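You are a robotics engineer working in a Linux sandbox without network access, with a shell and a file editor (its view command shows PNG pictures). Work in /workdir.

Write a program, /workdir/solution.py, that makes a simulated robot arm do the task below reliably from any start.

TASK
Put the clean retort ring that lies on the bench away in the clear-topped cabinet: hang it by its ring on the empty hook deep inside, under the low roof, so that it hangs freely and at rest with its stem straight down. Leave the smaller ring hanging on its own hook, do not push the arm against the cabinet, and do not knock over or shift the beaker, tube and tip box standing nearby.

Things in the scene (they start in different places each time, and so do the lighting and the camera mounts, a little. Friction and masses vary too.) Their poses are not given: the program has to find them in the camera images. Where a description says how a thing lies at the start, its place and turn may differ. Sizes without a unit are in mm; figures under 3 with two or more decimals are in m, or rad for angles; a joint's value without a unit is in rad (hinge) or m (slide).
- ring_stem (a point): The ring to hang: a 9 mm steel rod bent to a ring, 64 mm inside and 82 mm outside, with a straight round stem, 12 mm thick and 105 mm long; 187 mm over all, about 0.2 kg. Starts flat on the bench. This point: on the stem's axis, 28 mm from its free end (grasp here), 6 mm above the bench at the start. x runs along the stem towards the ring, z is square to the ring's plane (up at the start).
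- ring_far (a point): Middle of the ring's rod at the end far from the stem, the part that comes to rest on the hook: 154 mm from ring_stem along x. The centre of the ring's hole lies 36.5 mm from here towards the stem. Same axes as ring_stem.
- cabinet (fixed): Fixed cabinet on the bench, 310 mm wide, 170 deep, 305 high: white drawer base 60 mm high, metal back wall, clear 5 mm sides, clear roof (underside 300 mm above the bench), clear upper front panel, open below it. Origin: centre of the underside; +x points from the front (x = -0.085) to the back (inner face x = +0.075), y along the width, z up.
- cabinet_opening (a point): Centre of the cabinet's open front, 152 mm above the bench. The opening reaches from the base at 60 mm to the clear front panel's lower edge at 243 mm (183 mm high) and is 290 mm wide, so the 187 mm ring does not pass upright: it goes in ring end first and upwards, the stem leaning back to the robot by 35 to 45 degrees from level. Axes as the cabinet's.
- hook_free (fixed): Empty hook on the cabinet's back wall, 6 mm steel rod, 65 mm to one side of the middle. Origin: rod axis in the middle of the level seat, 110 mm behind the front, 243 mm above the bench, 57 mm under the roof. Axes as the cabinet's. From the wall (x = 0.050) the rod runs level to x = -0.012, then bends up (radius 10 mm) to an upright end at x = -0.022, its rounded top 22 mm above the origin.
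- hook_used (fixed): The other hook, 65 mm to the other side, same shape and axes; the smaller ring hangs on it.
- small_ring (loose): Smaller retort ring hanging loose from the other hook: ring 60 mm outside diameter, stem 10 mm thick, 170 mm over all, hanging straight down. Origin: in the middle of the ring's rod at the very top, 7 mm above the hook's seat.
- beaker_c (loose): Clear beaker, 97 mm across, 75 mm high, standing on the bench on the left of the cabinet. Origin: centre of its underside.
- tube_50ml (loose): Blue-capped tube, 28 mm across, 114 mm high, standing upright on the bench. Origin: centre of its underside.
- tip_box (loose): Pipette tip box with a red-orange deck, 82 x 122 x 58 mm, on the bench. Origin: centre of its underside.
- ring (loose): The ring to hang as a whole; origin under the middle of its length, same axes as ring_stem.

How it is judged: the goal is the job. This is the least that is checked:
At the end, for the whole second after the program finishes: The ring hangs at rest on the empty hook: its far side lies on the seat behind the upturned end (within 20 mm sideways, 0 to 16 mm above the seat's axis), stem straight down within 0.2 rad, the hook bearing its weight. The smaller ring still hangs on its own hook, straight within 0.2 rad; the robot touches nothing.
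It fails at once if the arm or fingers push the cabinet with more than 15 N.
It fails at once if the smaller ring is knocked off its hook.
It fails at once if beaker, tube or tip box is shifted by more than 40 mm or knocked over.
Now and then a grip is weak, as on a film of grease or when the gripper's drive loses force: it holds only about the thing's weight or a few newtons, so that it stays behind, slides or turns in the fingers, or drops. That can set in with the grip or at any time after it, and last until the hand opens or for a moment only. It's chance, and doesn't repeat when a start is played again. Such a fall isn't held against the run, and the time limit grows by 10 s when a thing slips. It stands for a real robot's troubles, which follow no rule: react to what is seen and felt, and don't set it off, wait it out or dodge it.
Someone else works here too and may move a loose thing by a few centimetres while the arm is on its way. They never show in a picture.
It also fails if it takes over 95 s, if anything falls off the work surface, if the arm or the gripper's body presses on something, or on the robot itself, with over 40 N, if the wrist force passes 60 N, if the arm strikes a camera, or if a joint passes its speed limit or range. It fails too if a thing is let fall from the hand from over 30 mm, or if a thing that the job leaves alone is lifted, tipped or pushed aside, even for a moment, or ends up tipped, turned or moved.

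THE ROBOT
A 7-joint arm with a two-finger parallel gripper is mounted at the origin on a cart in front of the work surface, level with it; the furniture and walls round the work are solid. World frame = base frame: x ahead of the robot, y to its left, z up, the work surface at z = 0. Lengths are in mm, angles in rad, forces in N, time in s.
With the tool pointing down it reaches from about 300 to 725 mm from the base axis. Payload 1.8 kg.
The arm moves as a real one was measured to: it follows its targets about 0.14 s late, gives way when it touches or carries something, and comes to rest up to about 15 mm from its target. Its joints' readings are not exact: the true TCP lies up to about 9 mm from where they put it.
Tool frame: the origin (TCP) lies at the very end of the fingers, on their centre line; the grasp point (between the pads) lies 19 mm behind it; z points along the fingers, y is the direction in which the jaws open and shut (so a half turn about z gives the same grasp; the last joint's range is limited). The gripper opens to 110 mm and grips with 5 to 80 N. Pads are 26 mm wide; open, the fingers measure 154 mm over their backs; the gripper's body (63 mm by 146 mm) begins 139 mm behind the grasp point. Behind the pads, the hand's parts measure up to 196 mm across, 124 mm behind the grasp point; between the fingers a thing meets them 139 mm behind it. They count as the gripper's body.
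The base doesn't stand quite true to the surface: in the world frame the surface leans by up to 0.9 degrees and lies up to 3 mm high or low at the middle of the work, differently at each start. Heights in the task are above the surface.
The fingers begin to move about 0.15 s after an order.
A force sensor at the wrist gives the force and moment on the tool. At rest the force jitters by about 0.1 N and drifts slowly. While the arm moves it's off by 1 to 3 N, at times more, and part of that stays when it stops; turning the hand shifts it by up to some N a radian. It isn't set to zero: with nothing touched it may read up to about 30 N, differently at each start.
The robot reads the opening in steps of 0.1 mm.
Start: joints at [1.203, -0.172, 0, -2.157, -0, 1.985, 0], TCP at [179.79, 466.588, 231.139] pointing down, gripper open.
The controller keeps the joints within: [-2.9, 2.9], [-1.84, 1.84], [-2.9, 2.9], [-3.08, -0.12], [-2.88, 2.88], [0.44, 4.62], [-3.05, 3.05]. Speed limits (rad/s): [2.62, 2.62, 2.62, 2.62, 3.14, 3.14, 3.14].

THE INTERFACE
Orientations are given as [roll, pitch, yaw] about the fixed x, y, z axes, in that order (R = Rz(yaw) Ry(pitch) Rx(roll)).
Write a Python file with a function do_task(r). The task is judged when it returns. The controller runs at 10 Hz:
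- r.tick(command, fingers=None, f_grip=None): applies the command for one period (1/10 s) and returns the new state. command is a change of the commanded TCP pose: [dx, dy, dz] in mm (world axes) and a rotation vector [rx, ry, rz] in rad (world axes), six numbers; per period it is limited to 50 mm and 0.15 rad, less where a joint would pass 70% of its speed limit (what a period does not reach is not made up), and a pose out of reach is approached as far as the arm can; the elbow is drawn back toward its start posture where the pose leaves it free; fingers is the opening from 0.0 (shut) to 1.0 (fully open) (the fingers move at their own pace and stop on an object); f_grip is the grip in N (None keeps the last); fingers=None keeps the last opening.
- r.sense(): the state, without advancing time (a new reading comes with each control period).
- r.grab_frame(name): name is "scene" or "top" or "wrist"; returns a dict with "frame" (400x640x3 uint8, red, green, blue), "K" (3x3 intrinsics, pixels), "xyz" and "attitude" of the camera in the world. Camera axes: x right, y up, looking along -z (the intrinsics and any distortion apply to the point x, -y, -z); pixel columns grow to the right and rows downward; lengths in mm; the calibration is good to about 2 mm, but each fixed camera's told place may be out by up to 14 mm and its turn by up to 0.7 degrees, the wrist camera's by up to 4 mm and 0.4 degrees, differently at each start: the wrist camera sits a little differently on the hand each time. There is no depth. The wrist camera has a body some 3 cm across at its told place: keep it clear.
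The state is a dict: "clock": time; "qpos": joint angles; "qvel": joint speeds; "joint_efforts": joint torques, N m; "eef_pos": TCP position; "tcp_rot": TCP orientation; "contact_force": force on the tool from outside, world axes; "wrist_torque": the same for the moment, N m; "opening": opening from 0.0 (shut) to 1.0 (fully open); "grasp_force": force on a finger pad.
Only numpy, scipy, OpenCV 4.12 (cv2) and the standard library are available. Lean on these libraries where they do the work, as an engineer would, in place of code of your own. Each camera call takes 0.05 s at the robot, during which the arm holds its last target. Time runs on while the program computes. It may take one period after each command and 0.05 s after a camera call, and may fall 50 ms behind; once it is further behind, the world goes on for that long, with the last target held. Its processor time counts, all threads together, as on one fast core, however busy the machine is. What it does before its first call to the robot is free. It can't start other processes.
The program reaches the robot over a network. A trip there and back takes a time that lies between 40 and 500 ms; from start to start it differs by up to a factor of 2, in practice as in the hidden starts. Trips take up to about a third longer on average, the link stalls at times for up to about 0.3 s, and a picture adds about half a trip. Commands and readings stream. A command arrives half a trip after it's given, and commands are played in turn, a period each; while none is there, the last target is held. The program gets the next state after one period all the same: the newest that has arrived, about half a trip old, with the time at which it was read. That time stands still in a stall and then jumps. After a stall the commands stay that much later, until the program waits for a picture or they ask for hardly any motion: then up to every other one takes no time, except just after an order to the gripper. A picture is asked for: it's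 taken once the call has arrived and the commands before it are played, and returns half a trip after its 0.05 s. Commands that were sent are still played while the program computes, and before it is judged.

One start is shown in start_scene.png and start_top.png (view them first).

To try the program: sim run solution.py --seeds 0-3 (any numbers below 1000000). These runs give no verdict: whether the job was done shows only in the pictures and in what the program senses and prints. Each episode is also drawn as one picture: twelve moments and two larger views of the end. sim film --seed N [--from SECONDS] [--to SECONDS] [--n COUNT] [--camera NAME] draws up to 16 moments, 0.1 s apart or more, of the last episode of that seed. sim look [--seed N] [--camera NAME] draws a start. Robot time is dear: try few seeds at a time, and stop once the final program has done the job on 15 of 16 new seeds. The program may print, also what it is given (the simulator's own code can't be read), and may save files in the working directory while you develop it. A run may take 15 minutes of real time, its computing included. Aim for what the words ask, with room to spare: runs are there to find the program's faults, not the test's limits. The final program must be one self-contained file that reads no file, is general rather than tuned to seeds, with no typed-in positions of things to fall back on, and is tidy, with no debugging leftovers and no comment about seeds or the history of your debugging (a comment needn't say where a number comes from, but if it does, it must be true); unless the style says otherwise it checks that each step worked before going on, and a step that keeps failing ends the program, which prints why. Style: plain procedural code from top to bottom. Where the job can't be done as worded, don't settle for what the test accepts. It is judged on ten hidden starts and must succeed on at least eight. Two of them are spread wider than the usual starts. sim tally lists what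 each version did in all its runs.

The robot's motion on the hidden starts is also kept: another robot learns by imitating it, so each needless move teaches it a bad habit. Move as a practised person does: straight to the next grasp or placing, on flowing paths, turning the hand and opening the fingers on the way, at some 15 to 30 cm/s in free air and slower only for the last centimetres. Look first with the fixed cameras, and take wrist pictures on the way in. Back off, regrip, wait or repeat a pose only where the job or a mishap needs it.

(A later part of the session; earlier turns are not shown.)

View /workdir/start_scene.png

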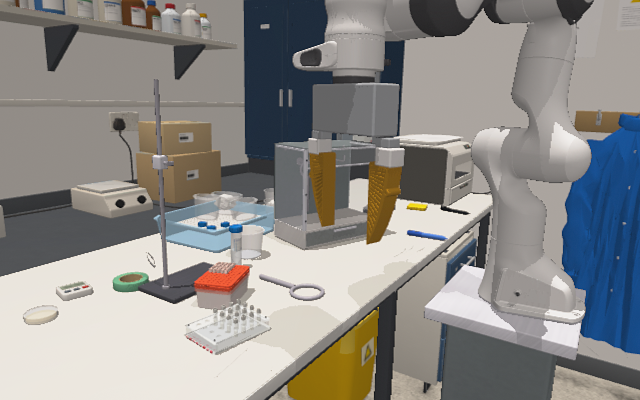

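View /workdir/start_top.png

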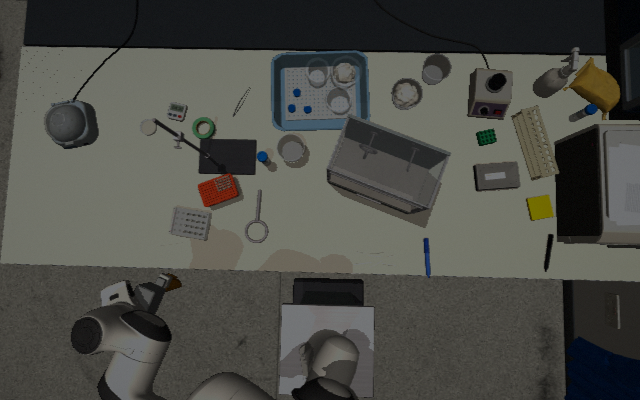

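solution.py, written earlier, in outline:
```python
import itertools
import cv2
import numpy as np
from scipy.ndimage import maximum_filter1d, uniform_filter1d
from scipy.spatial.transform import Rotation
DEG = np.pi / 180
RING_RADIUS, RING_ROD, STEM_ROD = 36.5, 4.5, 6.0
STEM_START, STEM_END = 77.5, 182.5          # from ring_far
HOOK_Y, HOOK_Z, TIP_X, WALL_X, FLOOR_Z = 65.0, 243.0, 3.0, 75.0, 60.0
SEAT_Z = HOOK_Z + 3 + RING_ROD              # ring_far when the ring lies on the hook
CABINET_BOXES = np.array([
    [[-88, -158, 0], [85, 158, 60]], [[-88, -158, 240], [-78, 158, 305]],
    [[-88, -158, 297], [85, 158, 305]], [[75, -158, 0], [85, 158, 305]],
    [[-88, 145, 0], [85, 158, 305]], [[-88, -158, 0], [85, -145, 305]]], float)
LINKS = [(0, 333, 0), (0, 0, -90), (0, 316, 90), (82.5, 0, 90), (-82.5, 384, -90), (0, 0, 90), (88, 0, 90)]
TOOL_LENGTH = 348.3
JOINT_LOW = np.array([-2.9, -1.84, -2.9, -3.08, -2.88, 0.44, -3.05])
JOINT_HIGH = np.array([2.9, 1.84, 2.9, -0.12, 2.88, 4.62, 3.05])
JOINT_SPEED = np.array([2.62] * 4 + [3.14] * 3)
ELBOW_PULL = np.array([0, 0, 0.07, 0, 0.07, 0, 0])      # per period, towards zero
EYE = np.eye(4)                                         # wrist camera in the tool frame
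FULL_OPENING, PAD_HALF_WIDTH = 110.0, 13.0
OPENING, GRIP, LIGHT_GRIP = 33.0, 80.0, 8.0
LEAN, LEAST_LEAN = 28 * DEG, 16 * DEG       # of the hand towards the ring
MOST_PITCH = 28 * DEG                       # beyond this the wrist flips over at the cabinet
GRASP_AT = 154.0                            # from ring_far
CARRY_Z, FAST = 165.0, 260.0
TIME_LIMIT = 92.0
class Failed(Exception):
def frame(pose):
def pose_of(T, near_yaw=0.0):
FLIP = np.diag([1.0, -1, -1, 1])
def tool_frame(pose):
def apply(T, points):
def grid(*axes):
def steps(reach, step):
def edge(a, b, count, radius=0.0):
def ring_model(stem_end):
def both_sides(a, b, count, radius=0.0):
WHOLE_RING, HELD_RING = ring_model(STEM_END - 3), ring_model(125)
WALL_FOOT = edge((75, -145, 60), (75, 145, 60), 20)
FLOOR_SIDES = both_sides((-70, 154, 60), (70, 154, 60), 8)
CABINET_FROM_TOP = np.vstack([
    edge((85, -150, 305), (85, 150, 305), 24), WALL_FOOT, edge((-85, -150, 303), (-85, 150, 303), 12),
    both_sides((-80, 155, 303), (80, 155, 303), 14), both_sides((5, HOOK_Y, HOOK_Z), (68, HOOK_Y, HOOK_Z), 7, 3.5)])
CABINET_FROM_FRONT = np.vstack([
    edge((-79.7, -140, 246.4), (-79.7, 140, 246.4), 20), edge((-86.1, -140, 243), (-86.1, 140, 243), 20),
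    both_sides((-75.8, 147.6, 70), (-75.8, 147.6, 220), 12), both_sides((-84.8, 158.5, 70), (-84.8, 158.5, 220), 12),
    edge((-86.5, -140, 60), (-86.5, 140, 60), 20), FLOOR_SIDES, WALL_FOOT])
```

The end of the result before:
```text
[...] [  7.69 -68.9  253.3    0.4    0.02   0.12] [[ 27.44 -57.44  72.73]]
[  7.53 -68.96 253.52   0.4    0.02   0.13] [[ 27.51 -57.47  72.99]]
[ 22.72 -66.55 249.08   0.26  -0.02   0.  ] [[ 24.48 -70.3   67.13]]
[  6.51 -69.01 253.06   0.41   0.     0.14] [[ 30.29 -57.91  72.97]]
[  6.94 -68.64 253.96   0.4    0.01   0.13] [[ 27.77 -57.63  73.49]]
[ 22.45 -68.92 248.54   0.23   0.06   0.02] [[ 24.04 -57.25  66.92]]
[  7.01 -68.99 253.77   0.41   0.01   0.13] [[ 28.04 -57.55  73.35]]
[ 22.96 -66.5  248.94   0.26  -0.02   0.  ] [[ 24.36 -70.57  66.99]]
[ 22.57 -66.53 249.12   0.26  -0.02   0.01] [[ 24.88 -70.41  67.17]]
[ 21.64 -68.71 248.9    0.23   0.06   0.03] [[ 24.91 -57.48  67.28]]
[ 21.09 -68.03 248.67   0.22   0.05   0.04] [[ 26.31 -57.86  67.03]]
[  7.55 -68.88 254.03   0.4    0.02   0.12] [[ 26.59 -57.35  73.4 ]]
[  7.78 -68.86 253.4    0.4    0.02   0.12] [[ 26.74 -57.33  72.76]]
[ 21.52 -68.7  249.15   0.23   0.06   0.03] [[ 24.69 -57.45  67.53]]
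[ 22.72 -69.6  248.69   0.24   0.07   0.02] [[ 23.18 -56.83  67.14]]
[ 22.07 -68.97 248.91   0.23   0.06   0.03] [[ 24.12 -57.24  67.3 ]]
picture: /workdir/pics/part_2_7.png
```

```bash
cd /workdir; sim film --seed 14 --from 16.3 --to 17.3 --n 4 --camera wrist;  sim film --seed 14 --from 9.3 --to 9.7 --n 4 --camera wrist; sim film --seed 14 --from 16.3 --to 17.3 --n 4 --camera scene; python3 -c "
import cv2,glob,numpy as np,os
f=sorted(glob.glob('pics/part_*'),key=os.path.getmtime)[-4:];print(f)
im=[cv2.imread(x) for x in f];print([i.shape for i in im]);cv2.imwrite('m.png',np.vstack([cv2.resize(i,(1200,i.shape[0]*1200//i.shape[1])) for i in im]))"
```

View /workdir/m.png

```text
picture: /workdir/pics/part_3_14.png
picture: /workdir/pics/part_4_14.png
picture: /workdir/pics/part_5_14.png
['pics/part_2_7.png', 'pics/part_3_14.png', 'pics/part_4_14.png', 'pics/part_5_14.png']
[(600, 1200, 3), (900, 1200, 3), (900, 1200, 3), (900, 1200, 3)]
```

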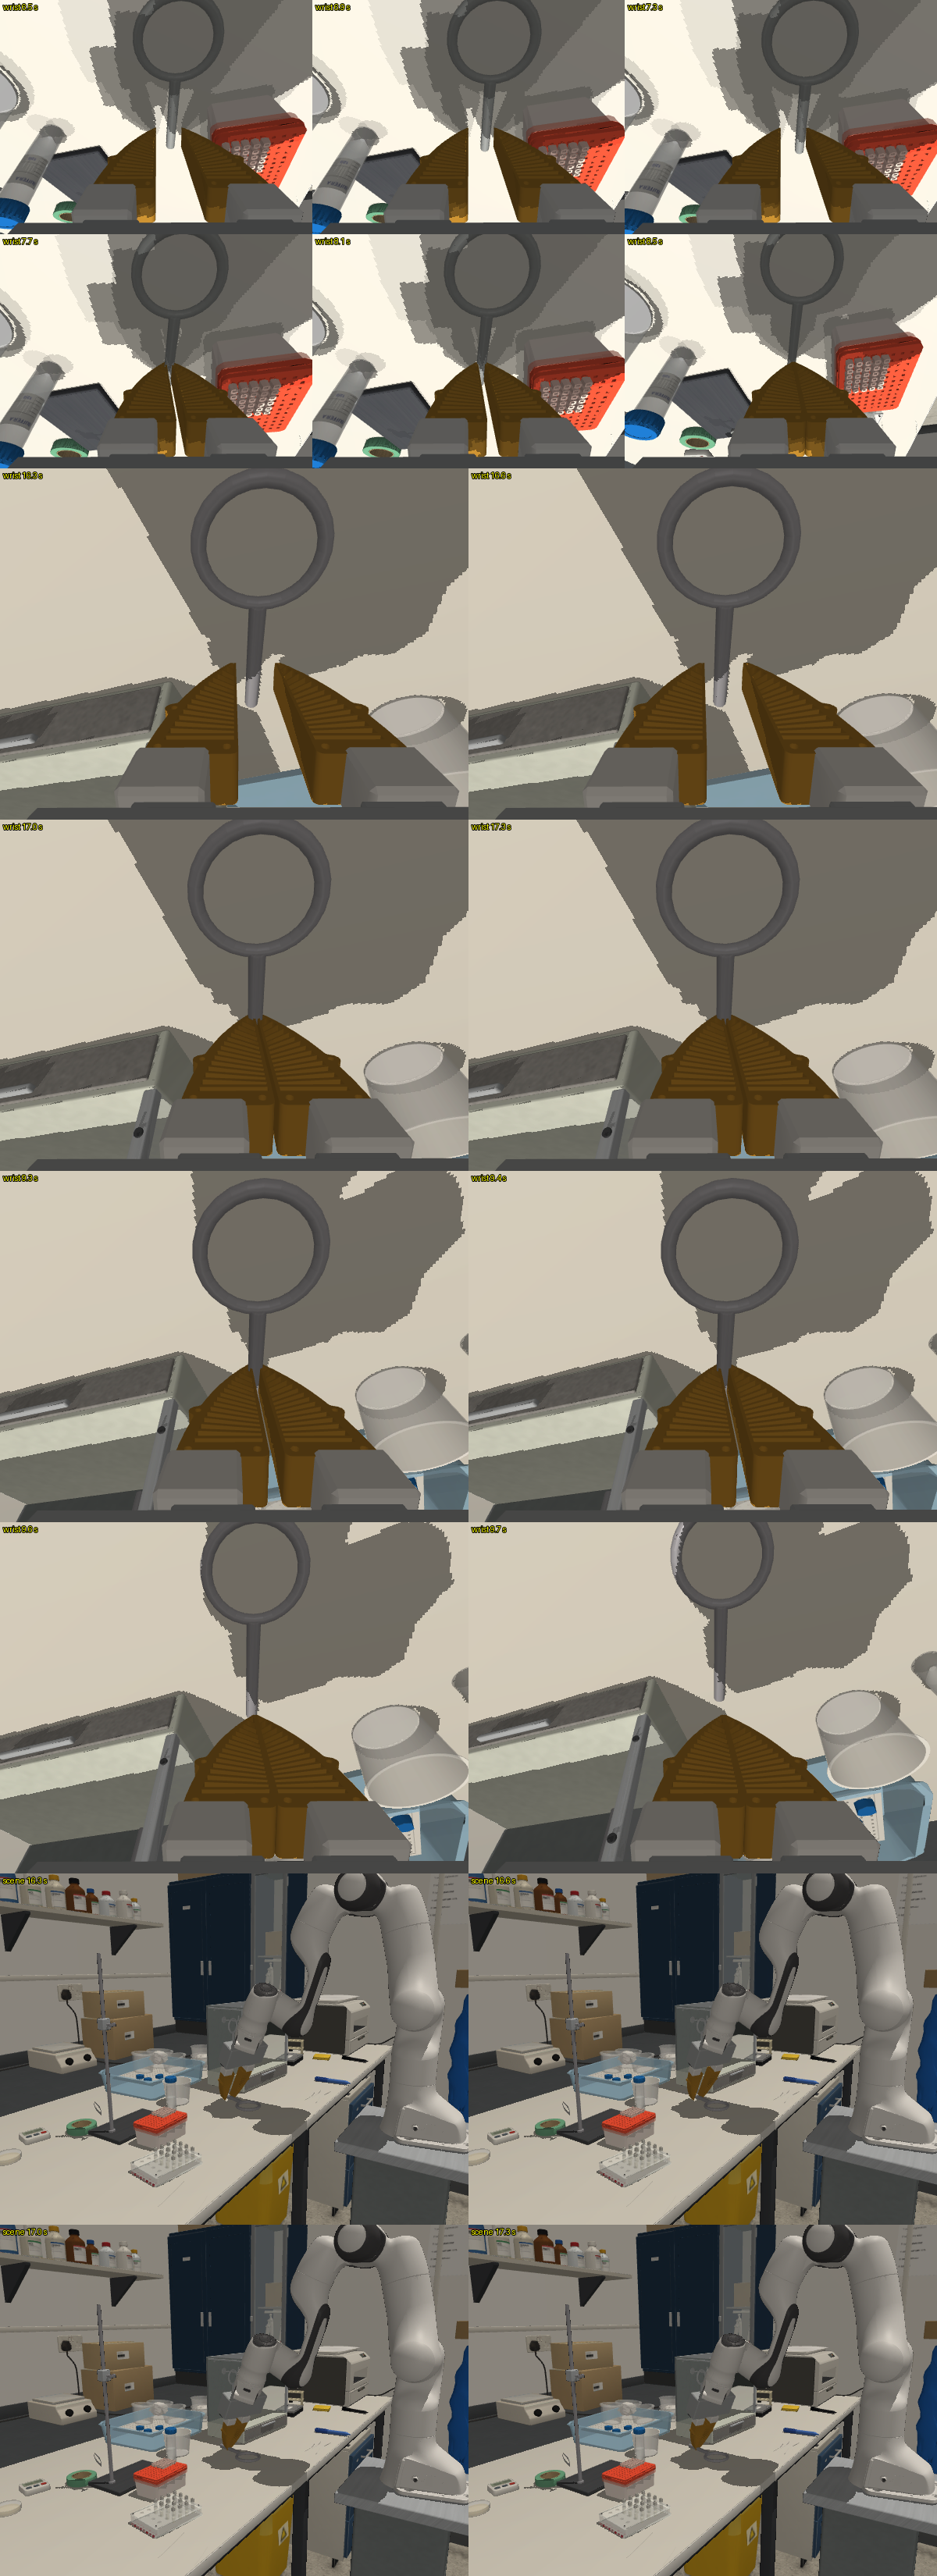

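```bash
cd /workdir; cat > e4.py <<'E'
np.set_printoptions(precision=1,suppress=True,linewidth=200)
def do_job(r,arm):
    view=look(r,arm,'top');cab,side=find_cabinet(view);ring=find_ring_from_top(view,[0.])
    style,yaw=plan_grasp(arm,ring,cab);move(r,arm,route(arm['pose'],grasp_poses(ring,style,yaw)[0],OPEN_HAND,cab),opening=26)
    for lean,roll,press,grip in TESTS:
        style=(lean*DEG,roll*DEG,0,154,True)
        ring=find_ring_from_wrist(look(r,arm),apply(ring,[[-90,0,0]])[0],[3.])
        hv,nr,g=grasp_poses(ring,style,yaw);move(r,arm,[(nr,170)])
        hs=[];fs=[]
        for p in trajectory(arm['pose'],[(raised(g,16),60),(raised(g,5),40),(raised(g,-30),20)]):
            s=step(r,arm,p,trim=p[2]>g[2]+2);hs.append(s['eef_pos'][2]);fs.append(s['contact_force'][2])
            if hs[-1]<g[2]+8 and p[2]+arm['trim'][2]<hs[-1]-press:break
        f0=np.median(fs[:6]);wait(r,arm,1,opening=0,grip=grip);o=[]
        for k in range(9):wait(r,arm,1);s=arm['state'];o.append((s['eef_pos'][2]-ring[2,3],s['contact_force'][2]-f0,s['opening']*110))
        print('TEST',lean,roll,press,grip);print(np.array(o).T[:,3:])
        base=arm['pose'].copy()
        for p in trajectory(base,[(raised(g,22),150),(raised(g,50),260),(raised(g,20),260)]):step(r,arm,p,trim=False)
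        v=look(r,arm);h=fit_held_ring(v,ring_in_tool(style[0],style[1],154)) if stem_between_fingers(arm) else None
        print('  after',round(arm['state']['opening']*110,1),None if h is None else (h[:3,3],round(lean_of(h)/DEG,1),'depth %.1f'%-(h[2,3]+h[0,3]*np.tan(lean_of(h)))))
        move(r,arm,[(raised(g,1),60)]);wait(r,arm,4,opening=26);move(r,arm,[(nr,150)])
E
(cat solution.py e4.py; echo "TESTS=[(28,0,14,80),(28,0,14,40),(28,0,9,80),(28,0,20,60),(28,10,14,60),(28,-10,14,60),(28,16,16,60),(20,0,12,60),(0,0,12,60),(28,0,14,25)]") > x1.py; sim run x1.py --seeds 39
```

```text
seed 39: ran (80.44 s, 0.13 s of it while the program computed)
  peaks (forces smoothed over 0.04 s; joint_speed as a share of its limit): {'wrist_N': 20.65, 'joint_speed': 0.51}
  printed:
    TEST 28 0 14 80
    [[ 6.6  6.5  6.5  6.4  6.4  6.4]
     [ 4.3 11.6 14.4 17.3 18.  18. ]
     [10.3  6.9  6.9  6.9  6.9  6.9]]
      after 6.9 (array([135.4,   0.5, -68.9]), np.float64(28.6), 'depth -4.9')
    TEST 28 0 14 40
    [[ 2.3  2.2  2.2  2.2  2.2  2.2]
     [ 6.  13.4 13.  13.2 13.1 13.3]
     [10.3  8.2  8.2  8.2  8.2  8.2]]
      after 8.2 (array([131.8,   3.2, -63.1]), np.float64(24.9), 'depth 1.8')
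    TEST 28 0 9 80
    [[ 2.9  3.   3.1  4.3  4.7  4.7]
     [ 2.7  4.8  9.8  5.   5.7  5.4]
     [12.1  6.8  5.1  6.5  6.5  6.5]]
      after 0.5 None
    TEST 28 0 20 60
    [[-1.1 -0.1 -0.4 -0.4 -0.4 -0.4]
     [12.6  7.9 14.1 14.4 14.5 14.6]
     [26.   7.4  4.6  4.6  4.6  4.6]]
      after 4.5 (array([130.4,   1.6, -68.3]), np.float64(28.1), 'depth -1.3')
    TEST 28 10 14 60
    [[ 1.1  1.1  1.3  1.4  1.4  1.4]
     [ 8.2  5.3  8.8  7.4  7.7  7.6]
     [26.   8.7  3.8  3.8  3.8  3.8]]
      after 3.7 (array([136.9,   1.2, -61.6]), np.float64(23.7), 'depth 1.6')
    TEST 28 -10 14 60
    [[ 1.8  2.   2.   2.   2.   2. ]
     [ 5.9  6.6  7.   7.2  7.3  7.5]
     [12.1  4.   4.   4.   4.   4. ]]
      after 4.0 (array([132.2,   2.8, -63.9]), np.float64(27.0), 'depth -3.4')
    TEST 28 16 16 60
    [[ 2.1  2.2  2.4  2.4  2.4  2.4]
     [ 6.8 11.6  8.9  9.4  8.7  9.2]
     [ 8.7  3.3  3.2  3.2  3.2  3.2]]
      after 3.3 (array([139.7,   1.9, -60.7]), np.float64(23.9), 'depth -1.3')
    TEST 20 0 12 60
    [[ 0.3  0.3  0.4  0.4  0.4  0.4]
     [ 6.2  9.4  7.4  7.3  7.3  7.1]
     [10.3  4.6  4.6  4.6  4.6  4.6]]
      after 4.5 (array([136. ,   3.8, -43.3]), np.float64(16.4), 'depth 3.2')
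    TEST 0 0 12 60
    [[-0.8 -0.9 -0.9 -0.9 -0.9 -0.9]
     [ 6.5  7.4  7.5  7.8  7.8  7.8]
     [ 7.4  4.7  4.7  4.7  4.7  4.7]]
      after 4.5 (array([152.4,  -1.1,   3.8]), np.float64(-2.4), 'depth 2.5')
    TEST 28 0 14 25
    [[ 3.1  3.   3.1  3.6  3.4  3.3]
     [ 5.1 11.1  7.2  5.2  5.8  5.6]
     [10.3  7.4  8.3 10.4 10.6 10.6]]
      after 0.5 None
    Done: the ring hangs at rest on the hook.
seed 39 drawn, picture: /workdir/pics/film_11_39.png
1 run
```

```bash
cd /workdir; cat > far.py <<'E'
import pickle,sys
from solution import *
np.set_printoptions(precision=0,suppress=True,linewidth=220)
for p in sys.argv[1:]:
    L=pickle.load(open(p,'rb'));ev=L['ev']
    k=[i for i,e in enumerate(ev) if e[0]=='fit_cabinet_through_roof' and e[2] is not None]
    if not k:continue
    k=k[-1];cab=ev[k][2];held=ev[k-1][2];n=L['shots'][ev[k][1]][4];n0=L['shots'][ev[k][1]-1][4]
    P=np.array([measured_pose(s,0) for c,s in L['st'][n0-25:n+26]]);F=(np.linalg.inv(cab)@tool_frame(P)@held)[:,:3,3]
    print(p,'hand gap %.0f ring gap %.0f'%(clearance(P,SHUT_HAND,cab).min(),clearance(P,with_ring(held)[len(SHUT_HAND):],cab).min()),'tip gap %.1f'%(np.hypot(F[:,0]-3,F[:,2]-262).min()-7.5),'y %.1f'%F[-1,1],'at pic',(np.linalg.inv(cab)@tool_in(make_view(L['shots'][ev[k][1]][2]))@held)[:3,3])
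    print('  ',' '.join('%.0f/%.0f'%(f[0],f[2]) for f in F[24::2]))
E
python3 far.py d/log_1799222924344498010.pkl d/log_1799222911411183899.pkl
python3 - <<'E'
import pickle,cv2,numpy as np
o=[]
for p in('d/log_1799222924344498010.pkl','d/log_1799222911411183899.pkl','d/log_1799222952490808112.pkl'):
    L=pickle.load(open(p,'rb'));S=L['shots'];o+=[S[i][2]['frame'][...,::-1] for i in ((1,4,5,-1) if '5249' not in p else (1,2))]
cv2.imwrite('m.png',np.vstack([np.hstack(o[i:i+2]) for i in range(0,len(o),2)]))
E
```

View /workdir/m.png

```text
d/log_1799222924344498010.pkl hand gap 7 ring gap 15 tip gap 4.5 y -68.6 at pic [ 10. -61. 270.]
   -87/219 -61/209 -60/210 -59/212 -52/223 -44/234 -31/244 -22/255 -12/268 -6/274 12/270 12/270 12/270 15/271 19/271 20/265 19/258 19/252 18/249 19/248 19/248 20/247 21/246
d/log_1799222911411183899.pkl hand gap 4 ring gap 9 tip gap 5.8 y -62.5 at pic [  7. -71. 274.]
   -85/225 -64/206 -64/207 -62/210 -52/223 -39/238 -30/248 -21/260 -14/273 -8/278 10/274 10/274 10/274 13/276 18/275 21/270 21/262 20/257 18/251 18/249 19/248 20/247 22/246
```

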